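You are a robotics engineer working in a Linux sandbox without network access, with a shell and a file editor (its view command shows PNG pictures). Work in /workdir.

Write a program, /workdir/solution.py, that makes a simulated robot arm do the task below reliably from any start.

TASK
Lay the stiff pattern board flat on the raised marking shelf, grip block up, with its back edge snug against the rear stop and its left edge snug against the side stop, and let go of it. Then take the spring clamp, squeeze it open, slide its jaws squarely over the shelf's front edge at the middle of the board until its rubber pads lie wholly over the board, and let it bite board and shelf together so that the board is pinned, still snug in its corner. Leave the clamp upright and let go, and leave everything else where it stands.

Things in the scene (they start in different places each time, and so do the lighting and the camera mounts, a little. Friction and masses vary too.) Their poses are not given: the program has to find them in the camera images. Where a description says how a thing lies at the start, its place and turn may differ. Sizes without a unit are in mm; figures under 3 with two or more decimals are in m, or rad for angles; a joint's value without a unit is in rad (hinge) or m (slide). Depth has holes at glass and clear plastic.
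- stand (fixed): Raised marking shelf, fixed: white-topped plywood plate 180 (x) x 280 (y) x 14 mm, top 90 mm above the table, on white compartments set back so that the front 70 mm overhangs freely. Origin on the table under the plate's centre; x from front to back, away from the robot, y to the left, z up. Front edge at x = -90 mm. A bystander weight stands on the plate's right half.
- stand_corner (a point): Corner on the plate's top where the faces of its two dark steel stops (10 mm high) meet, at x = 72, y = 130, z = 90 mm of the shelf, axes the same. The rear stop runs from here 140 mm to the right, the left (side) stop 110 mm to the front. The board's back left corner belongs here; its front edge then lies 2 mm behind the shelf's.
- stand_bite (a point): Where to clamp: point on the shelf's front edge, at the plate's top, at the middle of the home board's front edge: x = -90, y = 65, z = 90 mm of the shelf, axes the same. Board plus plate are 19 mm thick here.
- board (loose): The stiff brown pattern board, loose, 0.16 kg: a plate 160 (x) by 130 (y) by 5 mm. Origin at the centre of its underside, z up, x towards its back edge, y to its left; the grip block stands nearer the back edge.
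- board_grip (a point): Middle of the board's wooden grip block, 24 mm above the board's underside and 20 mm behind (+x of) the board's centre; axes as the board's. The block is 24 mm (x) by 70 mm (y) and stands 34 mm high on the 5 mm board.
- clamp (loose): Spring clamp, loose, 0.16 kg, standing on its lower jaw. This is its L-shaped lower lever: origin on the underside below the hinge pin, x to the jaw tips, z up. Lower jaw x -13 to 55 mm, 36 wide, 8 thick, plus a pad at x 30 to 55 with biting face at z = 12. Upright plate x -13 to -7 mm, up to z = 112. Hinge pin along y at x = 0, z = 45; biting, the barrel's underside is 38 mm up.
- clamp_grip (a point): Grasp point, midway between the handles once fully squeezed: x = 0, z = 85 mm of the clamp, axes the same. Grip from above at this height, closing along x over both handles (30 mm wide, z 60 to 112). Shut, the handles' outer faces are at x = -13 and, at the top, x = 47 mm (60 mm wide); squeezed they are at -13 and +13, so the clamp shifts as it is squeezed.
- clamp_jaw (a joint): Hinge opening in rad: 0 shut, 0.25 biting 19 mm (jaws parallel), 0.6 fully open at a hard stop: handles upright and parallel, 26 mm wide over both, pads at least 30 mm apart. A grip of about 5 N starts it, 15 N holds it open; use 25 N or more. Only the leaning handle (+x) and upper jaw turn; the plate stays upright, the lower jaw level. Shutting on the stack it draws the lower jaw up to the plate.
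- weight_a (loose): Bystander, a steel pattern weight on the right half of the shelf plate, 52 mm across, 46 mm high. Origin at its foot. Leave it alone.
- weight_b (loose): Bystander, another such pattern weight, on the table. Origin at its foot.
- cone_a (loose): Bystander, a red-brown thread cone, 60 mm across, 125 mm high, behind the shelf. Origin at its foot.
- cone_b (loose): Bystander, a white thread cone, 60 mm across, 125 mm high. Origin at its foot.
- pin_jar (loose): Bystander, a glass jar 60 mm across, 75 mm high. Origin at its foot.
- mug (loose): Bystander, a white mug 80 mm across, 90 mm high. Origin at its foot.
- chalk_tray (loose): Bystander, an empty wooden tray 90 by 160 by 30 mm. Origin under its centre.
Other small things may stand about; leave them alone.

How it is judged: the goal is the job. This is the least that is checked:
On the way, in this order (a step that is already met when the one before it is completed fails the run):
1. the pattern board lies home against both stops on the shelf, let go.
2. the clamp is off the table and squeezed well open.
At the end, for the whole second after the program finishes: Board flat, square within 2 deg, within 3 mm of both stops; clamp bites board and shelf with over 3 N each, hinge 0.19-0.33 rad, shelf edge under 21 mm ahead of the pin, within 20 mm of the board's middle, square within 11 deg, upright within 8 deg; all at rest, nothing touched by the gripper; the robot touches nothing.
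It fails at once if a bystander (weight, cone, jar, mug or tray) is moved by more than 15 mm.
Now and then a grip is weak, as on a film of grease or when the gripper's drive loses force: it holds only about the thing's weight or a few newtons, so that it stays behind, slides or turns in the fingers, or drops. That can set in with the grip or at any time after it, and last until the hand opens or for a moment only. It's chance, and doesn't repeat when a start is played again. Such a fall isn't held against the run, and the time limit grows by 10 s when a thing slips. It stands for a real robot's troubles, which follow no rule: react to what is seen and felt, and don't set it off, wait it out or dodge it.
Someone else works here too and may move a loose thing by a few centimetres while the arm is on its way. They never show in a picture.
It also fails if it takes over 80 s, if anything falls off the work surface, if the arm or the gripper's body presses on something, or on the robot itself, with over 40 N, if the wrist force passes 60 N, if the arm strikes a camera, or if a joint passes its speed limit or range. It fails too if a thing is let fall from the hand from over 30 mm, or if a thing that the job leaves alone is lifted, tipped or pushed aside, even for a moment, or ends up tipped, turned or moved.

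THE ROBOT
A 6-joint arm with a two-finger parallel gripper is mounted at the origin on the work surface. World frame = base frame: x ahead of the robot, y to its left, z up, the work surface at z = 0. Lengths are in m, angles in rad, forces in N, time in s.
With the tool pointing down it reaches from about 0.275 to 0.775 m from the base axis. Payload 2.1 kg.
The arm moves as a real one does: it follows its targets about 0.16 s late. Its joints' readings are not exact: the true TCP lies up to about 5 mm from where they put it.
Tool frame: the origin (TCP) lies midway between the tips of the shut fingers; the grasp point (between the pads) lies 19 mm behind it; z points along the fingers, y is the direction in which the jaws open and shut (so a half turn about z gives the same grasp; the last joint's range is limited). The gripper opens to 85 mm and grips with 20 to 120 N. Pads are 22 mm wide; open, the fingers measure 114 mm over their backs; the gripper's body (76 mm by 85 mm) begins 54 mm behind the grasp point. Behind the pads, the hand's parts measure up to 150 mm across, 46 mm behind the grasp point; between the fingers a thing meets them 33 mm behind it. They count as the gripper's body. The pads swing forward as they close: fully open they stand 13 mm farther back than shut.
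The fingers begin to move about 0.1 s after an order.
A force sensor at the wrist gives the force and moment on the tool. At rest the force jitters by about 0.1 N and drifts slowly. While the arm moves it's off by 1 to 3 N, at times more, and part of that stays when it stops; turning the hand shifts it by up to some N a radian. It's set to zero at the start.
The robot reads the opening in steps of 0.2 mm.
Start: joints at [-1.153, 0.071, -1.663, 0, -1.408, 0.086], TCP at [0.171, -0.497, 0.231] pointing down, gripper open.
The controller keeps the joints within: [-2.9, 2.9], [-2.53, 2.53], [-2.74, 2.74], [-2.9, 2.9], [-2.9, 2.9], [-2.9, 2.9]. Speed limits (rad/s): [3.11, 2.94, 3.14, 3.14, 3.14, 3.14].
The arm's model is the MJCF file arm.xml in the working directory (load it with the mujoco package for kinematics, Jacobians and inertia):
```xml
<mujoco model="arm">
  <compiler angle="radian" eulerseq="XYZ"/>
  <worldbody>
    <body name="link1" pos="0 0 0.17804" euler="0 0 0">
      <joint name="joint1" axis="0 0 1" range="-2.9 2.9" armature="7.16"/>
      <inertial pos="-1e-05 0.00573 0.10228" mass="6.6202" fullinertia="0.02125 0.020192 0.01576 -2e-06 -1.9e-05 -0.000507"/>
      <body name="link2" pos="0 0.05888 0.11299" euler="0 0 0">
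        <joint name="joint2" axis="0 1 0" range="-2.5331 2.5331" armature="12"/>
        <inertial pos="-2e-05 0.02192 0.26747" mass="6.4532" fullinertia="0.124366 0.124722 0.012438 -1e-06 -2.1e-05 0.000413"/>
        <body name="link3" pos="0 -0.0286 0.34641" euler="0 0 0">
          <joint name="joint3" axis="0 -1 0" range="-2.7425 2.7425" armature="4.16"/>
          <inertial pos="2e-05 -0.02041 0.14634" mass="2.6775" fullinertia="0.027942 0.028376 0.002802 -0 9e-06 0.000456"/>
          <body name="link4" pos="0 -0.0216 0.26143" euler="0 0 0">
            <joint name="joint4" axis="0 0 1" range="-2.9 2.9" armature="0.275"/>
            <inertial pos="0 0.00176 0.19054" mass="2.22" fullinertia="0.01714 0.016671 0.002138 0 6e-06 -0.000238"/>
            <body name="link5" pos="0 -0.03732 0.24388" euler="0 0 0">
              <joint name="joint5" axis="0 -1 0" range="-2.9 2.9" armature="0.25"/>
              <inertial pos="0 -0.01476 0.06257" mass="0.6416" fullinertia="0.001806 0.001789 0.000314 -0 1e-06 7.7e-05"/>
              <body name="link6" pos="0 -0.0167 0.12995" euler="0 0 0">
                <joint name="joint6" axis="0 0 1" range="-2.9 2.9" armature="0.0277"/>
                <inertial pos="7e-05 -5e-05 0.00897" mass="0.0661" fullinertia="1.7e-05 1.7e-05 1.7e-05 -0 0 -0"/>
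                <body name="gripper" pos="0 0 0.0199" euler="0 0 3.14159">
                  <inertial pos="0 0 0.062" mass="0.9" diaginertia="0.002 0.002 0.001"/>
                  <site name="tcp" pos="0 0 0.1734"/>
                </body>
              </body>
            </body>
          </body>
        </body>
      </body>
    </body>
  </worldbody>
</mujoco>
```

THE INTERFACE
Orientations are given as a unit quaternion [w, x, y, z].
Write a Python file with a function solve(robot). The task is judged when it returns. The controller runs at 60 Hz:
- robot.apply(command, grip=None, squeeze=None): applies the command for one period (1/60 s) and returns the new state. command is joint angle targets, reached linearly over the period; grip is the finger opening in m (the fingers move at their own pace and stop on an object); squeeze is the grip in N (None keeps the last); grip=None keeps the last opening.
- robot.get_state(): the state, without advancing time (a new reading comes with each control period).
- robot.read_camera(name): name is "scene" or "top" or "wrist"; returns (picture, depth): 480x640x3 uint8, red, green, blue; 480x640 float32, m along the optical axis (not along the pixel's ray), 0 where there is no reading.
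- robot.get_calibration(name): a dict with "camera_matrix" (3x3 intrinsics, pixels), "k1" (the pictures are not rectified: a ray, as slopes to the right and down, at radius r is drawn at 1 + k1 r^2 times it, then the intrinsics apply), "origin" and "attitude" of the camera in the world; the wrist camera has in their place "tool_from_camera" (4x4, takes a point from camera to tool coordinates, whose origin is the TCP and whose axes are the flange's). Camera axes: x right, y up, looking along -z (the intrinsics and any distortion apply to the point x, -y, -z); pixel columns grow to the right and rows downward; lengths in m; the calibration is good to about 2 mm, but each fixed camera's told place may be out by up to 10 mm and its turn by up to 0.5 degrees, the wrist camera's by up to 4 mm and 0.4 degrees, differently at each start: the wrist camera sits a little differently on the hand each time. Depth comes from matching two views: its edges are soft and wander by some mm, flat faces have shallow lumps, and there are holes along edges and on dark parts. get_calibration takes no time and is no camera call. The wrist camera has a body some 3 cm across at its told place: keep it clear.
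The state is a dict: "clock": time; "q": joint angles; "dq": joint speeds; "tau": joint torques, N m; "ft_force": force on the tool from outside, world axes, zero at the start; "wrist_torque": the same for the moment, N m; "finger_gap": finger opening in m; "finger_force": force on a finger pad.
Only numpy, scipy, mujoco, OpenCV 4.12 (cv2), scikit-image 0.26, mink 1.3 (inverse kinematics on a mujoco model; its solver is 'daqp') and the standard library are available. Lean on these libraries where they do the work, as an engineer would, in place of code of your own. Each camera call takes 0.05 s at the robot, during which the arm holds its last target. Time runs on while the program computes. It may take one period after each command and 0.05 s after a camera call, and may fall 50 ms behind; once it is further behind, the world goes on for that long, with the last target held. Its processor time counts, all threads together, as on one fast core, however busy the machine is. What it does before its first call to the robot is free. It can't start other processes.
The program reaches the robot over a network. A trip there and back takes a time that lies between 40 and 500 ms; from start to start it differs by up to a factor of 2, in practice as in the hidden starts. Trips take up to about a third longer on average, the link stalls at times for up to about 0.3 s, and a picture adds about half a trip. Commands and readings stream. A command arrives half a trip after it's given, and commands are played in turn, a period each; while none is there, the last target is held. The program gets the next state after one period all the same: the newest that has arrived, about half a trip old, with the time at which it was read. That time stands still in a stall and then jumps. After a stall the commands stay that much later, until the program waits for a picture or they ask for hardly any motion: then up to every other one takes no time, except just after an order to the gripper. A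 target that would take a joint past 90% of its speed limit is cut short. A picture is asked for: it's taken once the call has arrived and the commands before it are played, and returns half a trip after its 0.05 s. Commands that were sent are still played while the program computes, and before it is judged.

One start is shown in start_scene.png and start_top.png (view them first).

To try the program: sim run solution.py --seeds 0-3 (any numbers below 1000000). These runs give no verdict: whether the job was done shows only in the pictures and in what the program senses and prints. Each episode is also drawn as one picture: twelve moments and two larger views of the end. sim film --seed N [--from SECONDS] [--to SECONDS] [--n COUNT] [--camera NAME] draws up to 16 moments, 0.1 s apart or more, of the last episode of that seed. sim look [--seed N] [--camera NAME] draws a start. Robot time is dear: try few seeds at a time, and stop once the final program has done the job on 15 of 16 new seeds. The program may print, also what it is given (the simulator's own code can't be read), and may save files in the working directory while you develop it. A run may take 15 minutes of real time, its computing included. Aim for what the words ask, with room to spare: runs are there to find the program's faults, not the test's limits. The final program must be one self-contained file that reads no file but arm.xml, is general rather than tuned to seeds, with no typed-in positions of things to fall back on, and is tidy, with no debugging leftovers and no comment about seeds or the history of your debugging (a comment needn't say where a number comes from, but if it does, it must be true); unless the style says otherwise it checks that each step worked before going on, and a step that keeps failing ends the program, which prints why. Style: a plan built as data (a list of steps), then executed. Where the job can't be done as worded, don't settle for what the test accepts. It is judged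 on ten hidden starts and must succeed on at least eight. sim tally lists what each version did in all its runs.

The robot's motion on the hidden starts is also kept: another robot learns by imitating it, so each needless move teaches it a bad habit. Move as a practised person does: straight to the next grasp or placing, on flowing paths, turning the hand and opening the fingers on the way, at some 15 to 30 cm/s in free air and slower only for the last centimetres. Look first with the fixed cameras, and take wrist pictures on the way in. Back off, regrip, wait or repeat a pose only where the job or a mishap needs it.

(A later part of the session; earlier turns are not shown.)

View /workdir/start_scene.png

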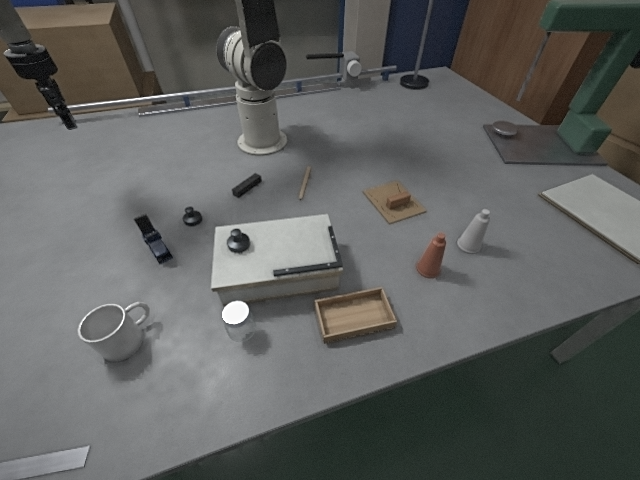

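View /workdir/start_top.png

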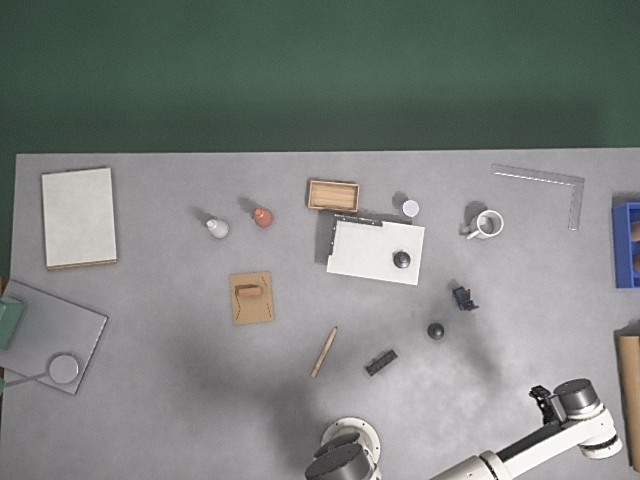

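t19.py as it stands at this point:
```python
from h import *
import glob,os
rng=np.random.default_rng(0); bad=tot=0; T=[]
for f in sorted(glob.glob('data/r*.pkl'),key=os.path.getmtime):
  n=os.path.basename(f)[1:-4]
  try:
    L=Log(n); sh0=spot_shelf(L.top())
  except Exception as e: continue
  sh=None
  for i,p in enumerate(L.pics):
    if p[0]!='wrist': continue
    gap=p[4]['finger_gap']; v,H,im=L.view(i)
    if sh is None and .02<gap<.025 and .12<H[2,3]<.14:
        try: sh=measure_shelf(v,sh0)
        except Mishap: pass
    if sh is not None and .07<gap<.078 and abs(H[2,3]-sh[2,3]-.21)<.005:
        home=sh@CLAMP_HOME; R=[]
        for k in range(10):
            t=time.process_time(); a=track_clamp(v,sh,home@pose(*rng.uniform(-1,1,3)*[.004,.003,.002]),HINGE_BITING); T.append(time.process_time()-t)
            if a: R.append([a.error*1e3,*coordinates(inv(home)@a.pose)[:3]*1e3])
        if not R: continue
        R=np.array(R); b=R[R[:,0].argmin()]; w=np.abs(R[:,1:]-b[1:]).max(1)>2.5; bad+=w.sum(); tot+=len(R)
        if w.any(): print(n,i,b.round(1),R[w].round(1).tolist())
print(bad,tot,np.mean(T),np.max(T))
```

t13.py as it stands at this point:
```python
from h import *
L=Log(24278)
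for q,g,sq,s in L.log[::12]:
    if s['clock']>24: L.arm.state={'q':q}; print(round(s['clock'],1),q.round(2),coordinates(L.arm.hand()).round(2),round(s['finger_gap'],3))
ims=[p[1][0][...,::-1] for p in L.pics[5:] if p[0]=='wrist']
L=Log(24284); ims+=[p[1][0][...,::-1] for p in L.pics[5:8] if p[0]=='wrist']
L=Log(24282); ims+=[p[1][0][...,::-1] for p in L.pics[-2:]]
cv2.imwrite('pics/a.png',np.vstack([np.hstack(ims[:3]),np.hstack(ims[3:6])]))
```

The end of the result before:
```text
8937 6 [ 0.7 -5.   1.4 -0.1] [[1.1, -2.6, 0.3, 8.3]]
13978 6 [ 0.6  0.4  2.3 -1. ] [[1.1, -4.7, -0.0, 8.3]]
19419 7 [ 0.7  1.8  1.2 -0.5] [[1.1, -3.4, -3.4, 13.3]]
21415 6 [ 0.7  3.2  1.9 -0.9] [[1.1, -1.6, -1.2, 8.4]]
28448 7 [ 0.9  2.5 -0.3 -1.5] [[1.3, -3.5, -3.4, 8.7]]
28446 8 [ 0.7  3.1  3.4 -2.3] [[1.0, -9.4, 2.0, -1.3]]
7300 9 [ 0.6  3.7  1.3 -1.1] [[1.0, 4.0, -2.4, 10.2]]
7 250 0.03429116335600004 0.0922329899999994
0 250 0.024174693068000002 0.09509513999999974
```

```bash
cd /workdir && sed -e 's/\.07<gap<\.078 and abs(H\[2,3\]-sh\[2,3\]-\.21)<\.005/.025<gap<.031 and abs(H[2,3]-sh[2,3]-.137)<.015/' -e 's/home=sh@CLAMP_HOME;/home=H@inv(astride(HINGE_OPEN)[0]);/' -e 's/\[\.004,\.003,\.002\]),HINGE_BITING)/[.002,.005,.004]),HINGE_OPEN,True)/' t19.py > t20.py && python t20.py; cp solution.py dbg_solution.py
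sed -i '/^ *print("  /d' solution.py; grep -n print solution.py; awk 'length>120{print FILENAME": "FNR": "length}' solution.py; python -m pyflakes solution.py 2>&1 | head; python - <<'E'
import ast,re,collections
s=open('solution.py').read(); t=ast.parse(s)
names=collections.Counter(re.findall(r'\w+',s))
for n in ast.walk(t):
    if isinstance(n,(ast.FunctionDef,ast.ClassDef)) and names[n.name]<2: print('unused',n.name)
    if isinstance(n,ast.Name) and names[n.id]<2 and isinstance(n.ctx,ast.Store): print('unused',n.id)
    if isinstance(n,ast.alias) and names[n.asname or n.name]<2: print('imp',n.name)
    if isinstance(n,ast.FunctionDef):
        st={x.id for x in ast.walk(n) if isinstance(x,ast.Name) and isinstance(x.ctx,ast.Store)}|{a.arg for a in n.args.args}
        ld={x.id for x in ast.walk(n) if isinstance(x,ast.Name) and isinstance(x.ctx,ast.Load)}
        if st-ld-{'_','self'}: print(n.name,st-ld)
E
```

```text
2852 6 [ 0.6 -4.5  4.6 -0.9] [[0.6, -1.2, 3.3, -0.8], [0.6, -1.2, 3.3, -0.8], [0.6, -1.2, 3.3, -0.8], [0.6, -1.2, 3.3, -0.8], [0.7, -0.5, 3.3, -0.6], [0.6, -1.2, 3.3, -0.8], [0.6, -1.2, 3.3, -0.8], [0.6, -1.2, 3.3, -0.8]]
8 100 0.02320681180000003 0.06114302999999999
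1317:            print(f"{job.arm.state['clock']:.1f} s, {step.name}: {mishap}")
1320:                print(f"Giving up: '{step.name}' failed {MAX_FAILURES} times.")
1323:    print(f"{job.arm.state['clock']:.1f} s: the board is pinned in its corner.")
unused solve
```

```bash
cd /workdir && sim run solution.py --seeds 100-103
```

```text
seed 100: ran (20.83 s, 0.21 s of it while the program computed)
  peaks (forces smoothed over 0.04 s; joint_speed as a share of its limit): {'wrist_N': 13.02, 'joint_speed': 0.48}
  printed:
    19.5 s: the board is pinned in its corner.
seed 101: ran (21.78 s, 0.22 s of it while the program computed)
  peaks (forces smoothed over 0.04 s; joint_speed as a share of its limit): {'wrist_N': 12.88, 'joint_speed': 0.28}
  printed:
    20.4 s: the board is pinned in its corner.
seed 102: ran (23.07 s, 0.25 s of it while the program computed)
  peaks (forces smoothed over 0.04 s; joint_speed as a share of its limit): {'wrist_N': 10.91, 'joint_speed': 0.29}; upsets: ['board was moved 26 mm at 3.3 s']
  printed:
    21.6 s: the board is pinned in its corner.
seed 103: ran (22.7 s, 0.13 s of it while the program computed)
  peaks (forces smoothed over 0.04 s; joint_speed as a share of its limit): {'wrist_N': 15.2, 'joint_speed': 0.51}; upsets: ['board was moved 18 mm at 1.4 s']
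  printed:
    21.3 s: the board is pinned in its corner.
seed 100 drawn, picture: /workdir/pics/film_45_100.png
seed 101 drawn, picture: /workdir/pics/film_45_101.png
seed 102 drawn, picture: /workdir/pics/film_45_102.png
seed 103 drawn, picture: /workdir/pics/film_45_103.png
4 run
```

```bash
cd /workdir && cat > ends.py <<'E'
import sys,cv2,numpy as np
ims=[]
for f in sys.argv[1:]:
    im=cv2.imread(f)[675:,:600].copy(); cv2.putText(im,f.split('_')[-1][:-4],(500,30),0,1,(0,255,255),2); ims.append(im)
while len(ims)%2: ims.append(ims[0]*0)
cv2.imwrite('pics/a.png',np.vstack([np.hstack(ims[i:i+2]) for i in range(0,len(ims),2)]))
E
python ends.py pics/film_45_10?.png
```

View /workdir/pics/a.png

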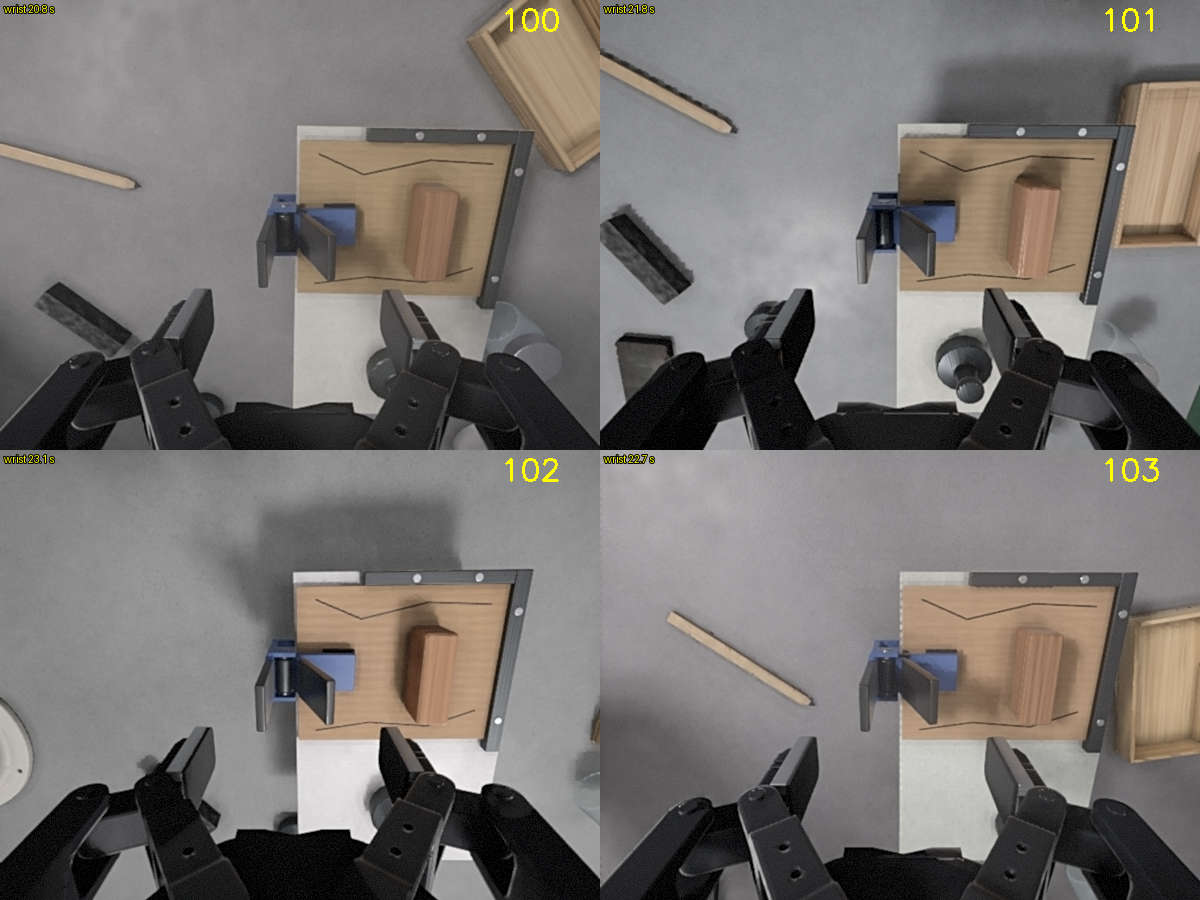

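```bash
cd /workdir && sim run solution.py --seeds 104-109 | tee out.txt; python ends.py $(grep -o '/workdir/pics/film[^ ]*png' out.txt)
```

View /workdir/pics/a.png

```text
seed 104: ran (19.74 s, 0.13 s of it while the program computed)
  peaks (forces smoothed over 0.04 s; joint_speed as a share of its limit): {'wrist_N': 21.8, 'joint_speed': 0.48}
  printed:
    18.4 s: the board is pinned in its corner.
seed 105: ran (24.56 s, 0.2 s of it while the program computed)
  peaks (forces smoothed over 0.04 s; joint_speed as a share of its limit): {'wrist_N': 17.03, 'joint_speed': 0.27}; upsets: ['board was moved 29 mm at 3.6 s']
  printed:
    23.2 s: the board is pinned in its corner.
seed 106: ran (22.17 s, 0.15 s of it while the program computed)
  peaks (forces smoothed over 0.04 s; joint_speed as a share of its limit): {'wrist_N': 15.4, 'joint_speed': 0.48}
  printed:
    20.8 s: the board is pinned in its corner.
seed 107: ran (25.18 s, 0.2 s of it while the program computed)
  peaks (forces smoothed over 0.04 s; joint_speed as a share of its limit): {'wrist_N': 13.86, 'joint_speed': 0.44}
  printed:
    23.8 s: the board is pinned in its corner.
seed 108: ran (23.35 s, 0.09 s of it while the program computed)
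  peaks (forces smoothed over 0.04 s; joint_speed as a share of its limit): {'wrist_N': 10.37, 'joint_speed': 0.31}; upsets: ['board was moved 27 mm at 3.6 s']
  printed:
    22.0 s: the board is pinned in its corner.
seed 109: ran (20.81 s, 0.08 s of it while the program computed)
  peaks (forces smoothed over 0.04 s; joint_speed as a share of its limit): {'wrist_N': 18.88, 'joint_speed': 0.5}
  printed:
    19.5 s: the board is pinned in its corner.
seed 104 drawn, picture: /workdir/pics/film_51_104.png
seed 105 drawn, picture: /workdir/pics/film_51_105.png
seed 106 drawn, picture: /workdir/pics/film_51_106.png
seed 107 drawn, picture: /workdir/pics/film_51_107.png
seed 108 drawn, picture: /workdir/pics/film_51_108.png
seed 109 drawn, picture: /workdir/pics/film_51_109.png
6 run
```

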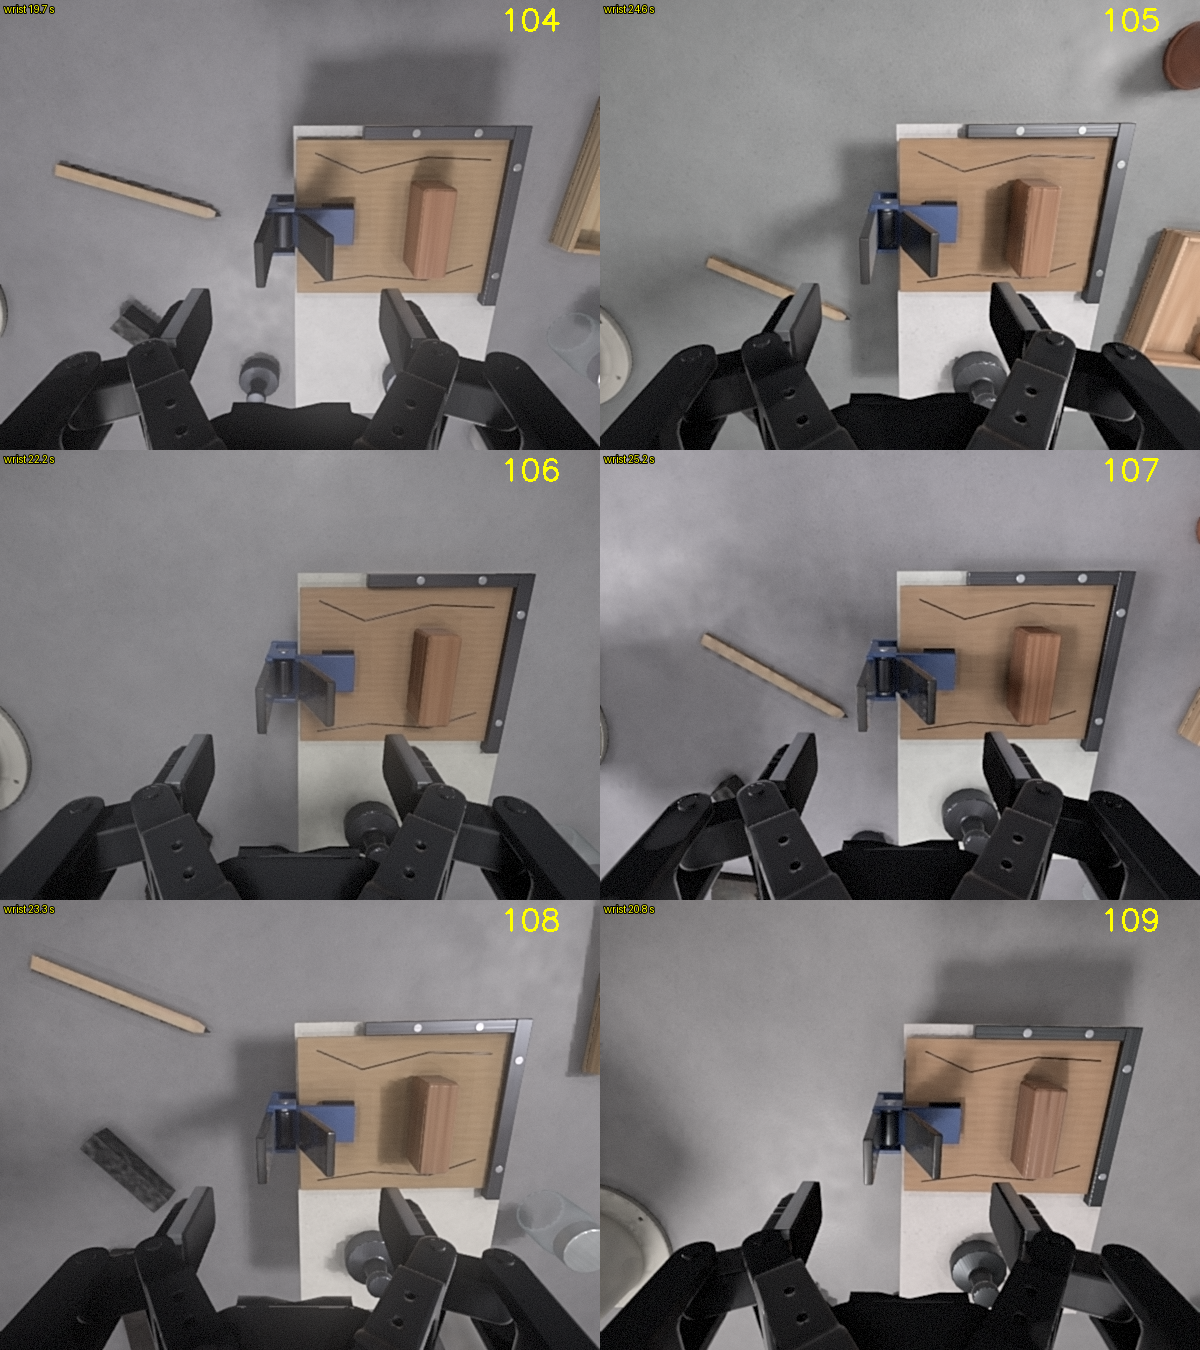

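```bash
cd /workdir && sim run solution.py --seeds 110-115 | tee out.txt; python ends.py $(grep -o '/workdir/pics/film[^ ]*png' out.txt); sim tally
```

View /workdir/pics/a.png

```text
seed 110: ran (20.38 s, 0.15 s of it while the program computed)
  peaks (forces smoothed over 0.04 s; joint_speed as a share of its limit): {'wrist_N': 14.25, 'joint_speed': 0.47}
  printed:
    19.0 s: the board is pinned in its corner.
seed 111: ran (21.08 s, 0.19 s of it while the program computed)
  peaks (forces smoothed over 0.04 s; joint_speed as a share of its limit): {'wrist_N': 13.52, 'joint_speed': 0.51}
  printed:
    19.7 s: the board is pinned in its corner.
seed 112: ran (20.35 s, 0.14 s of it while the program computed)
  peaks (forces smoothed over 0.04 s; joint_speed as a share of its limit): {'wrist_N': 21.62, 'joint_speed': 0.47}
  printed:
    19.0 s: the board is pinned in its corner.
seed 113: ran (22.47 s, 0.19 s of it while the program computed)
  peaks (forces smoothed over 0.04 s; joint_speed as a share of its limit): {'wrist_N': 11.71, 'joint_speed': 0.26}
  printed:
    21.1 s: the board is pinned in its corner.
seed 114: ran (19.33 s, 0.15 s of it while the program computed)
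  peaks (forces smoothed over 0.04 s; joint_speed as a share of its limit): {'wrist_N': 12.87, 'joint_speed': 0.66}
  printed:
    17.9 s: the board is pinned in its corner.
seed 115: ran (24.52 s, 0.08 s of it while the program computed)
  peaks (forces smoothed over 0.04 s; joint_speed as a share of its limit): {'wrist_N': 21.76, 'joint_speed': 0.27}
  printed:
    23.2 s: the board is pinned in its corner.
seed 110 drawn, picture: /workdir/pics/film_57_110.png
seed 111 drawn, picture: /workdir/pics/film_57_111.png
seed 112 drawn, picture: /workdir/pics/film_57_112.png
seed 113 drawn, picture: /workdir/pics/film_57_113.png
seed 114 drawn, picture: /workdir/pics/film_57_114.png
seed 115 drawn, picture: /workdir/pics/film_57_115.png
6 run
versions 1-7: 21 runs
version 8, fault.py: 3 runs, on seeds 12,16-17; peak wrist force 63 N, highest fall 54 mm, largest shift of a thing to be left alone 1 mm
version 9, fault.py: 2 runs, on seeds 13,18; peak wrist force 16 N, highest fall 6 mm, largest shift of a thing to be left alone 0 mm
version 10, fault.py: 4 runs, on seeds 16-17,19-20; peak wrist force 18 N, highest fall 47 mm, largest shift of a thing to be left alone 2 mm
version 11, fault.py: 4 runs, on seeds 16,21-23; peak wrist force 34 N, highest fall 59 mm, largest shift of a thing to be left alone 45 mm
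version 12, fault.py: 1 runs, on seeds 21; peak wrist force 14 N, highest fall 55 mm, largest shift of a thing to be left alone 0 mm
version 13, fault.py: 1 runs, on seeds 21; peak wrist force 33 N, highest fall 54 mm, largest shift of a thing to be left alone 0 mm
version 14, fault.py: 1 runs, on seeds 24; peak wrist force 11 N, highest fall 0 mm, largest shift of a thing to be left alone 0 mm
version 15, fault.py: 1 runs, on seeds 25; peak wrist force 12 N, highest fall 0 mm, largest shift of a thing to be left alone 0 mm
version 16, fault.py: 1 runs, on seeds 21; peak wrist force 55 N, highest fall 54 mm, largest shift of a thing to be left alone 0 mm
version 17, fault.py: 1 runs, on seeds 26; peak wrist force 17 N, highest fall 43 mm, largest shift of a thing to be left alone 0 mm
version 18, fault.py: 1 runs, on seeds 27; peak wrist force 49 N, highest fall 18 mm, largest shift of a thing to be left alone 0 mm
version 19, solution.py as it stands: 16 runs, on seeds 100-115; peak wrist force 22 N, highest fall 0 mm, largest shift of a thing to be left alone 0 mm
```

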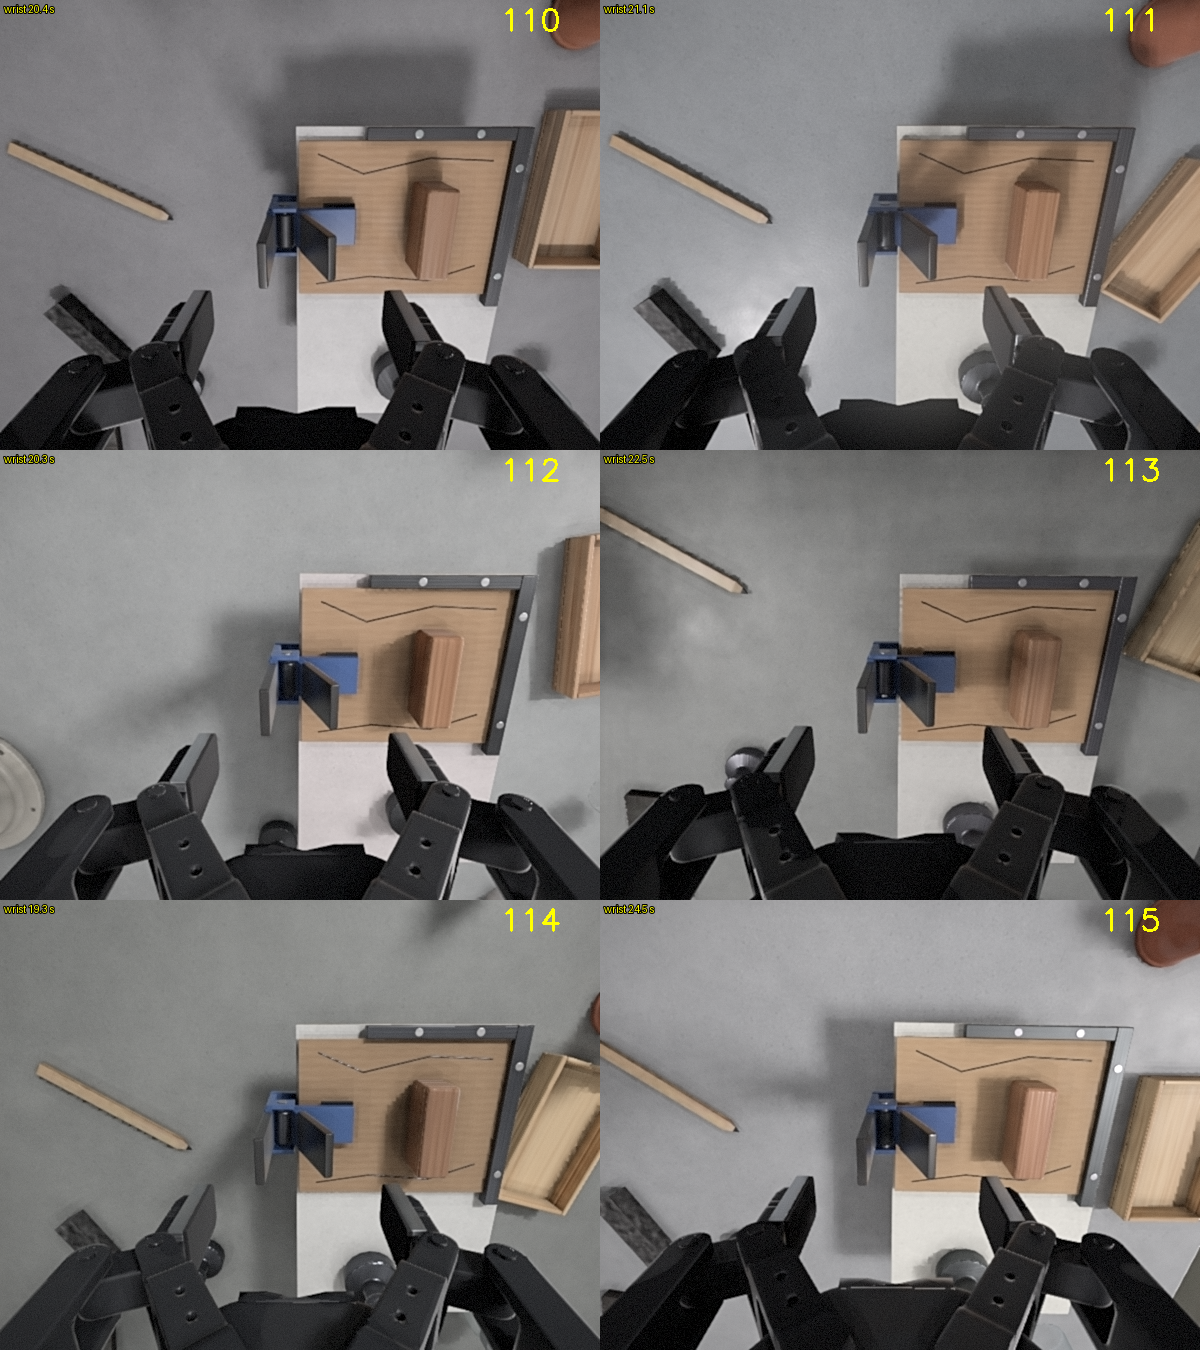

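```bash
cd /workdir && ls -tr pics/film_*_{16,21,22,23}.png; python - <<'E'
import cv2,glob,os,numpy as np
rows=[]
for s in (16,21,22,23):
    fs=sorted(glob.glob(f'pics/film_*_{s}.png'),key=os.path.getmtime); f=fs[0] if s==21 else fs[-1]
    im=cv2.imread(f); a=cv2.resize(np.hstack([im[:225,:300],im[450:675,900:]]),None,fx=2.2,fy=2.2,interpolation=cv2.INTER_CUBIC)
    cv2.putText(a,f,(300,25),0,.8,(0,255,255),2); rows.append(a[:400])
cv2.imwrite('pics/a.png',np.vstack(rows))
E
```

View /workdir/pics/a.png

```text
pics/film_24_16.png
pics/film_30_16.png
pics/film_34_16.png
pics/film_34_21.png
pics/film_34_22.png
pics/film_34_23.png
pics/film_35_21.png
pics/film_36_21.png
pics/film_39_21.png
```

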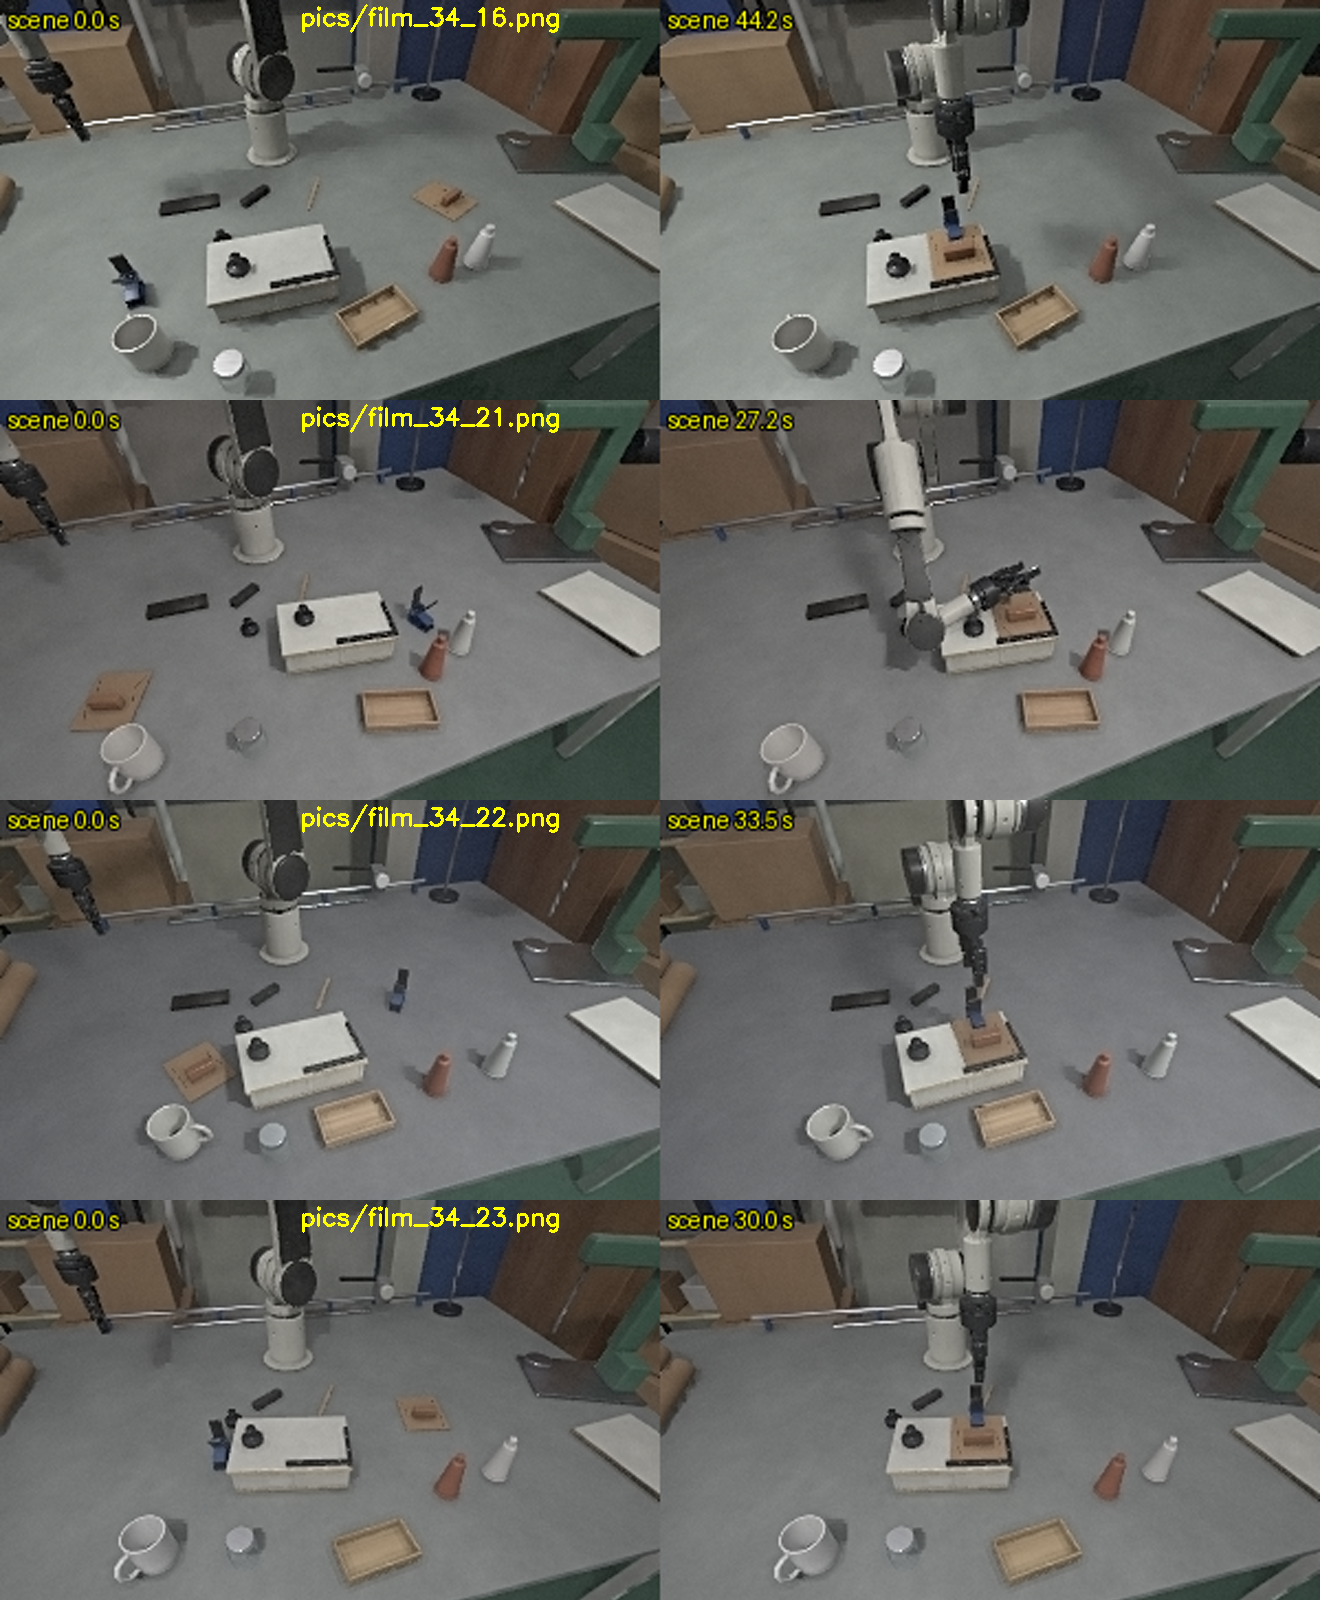

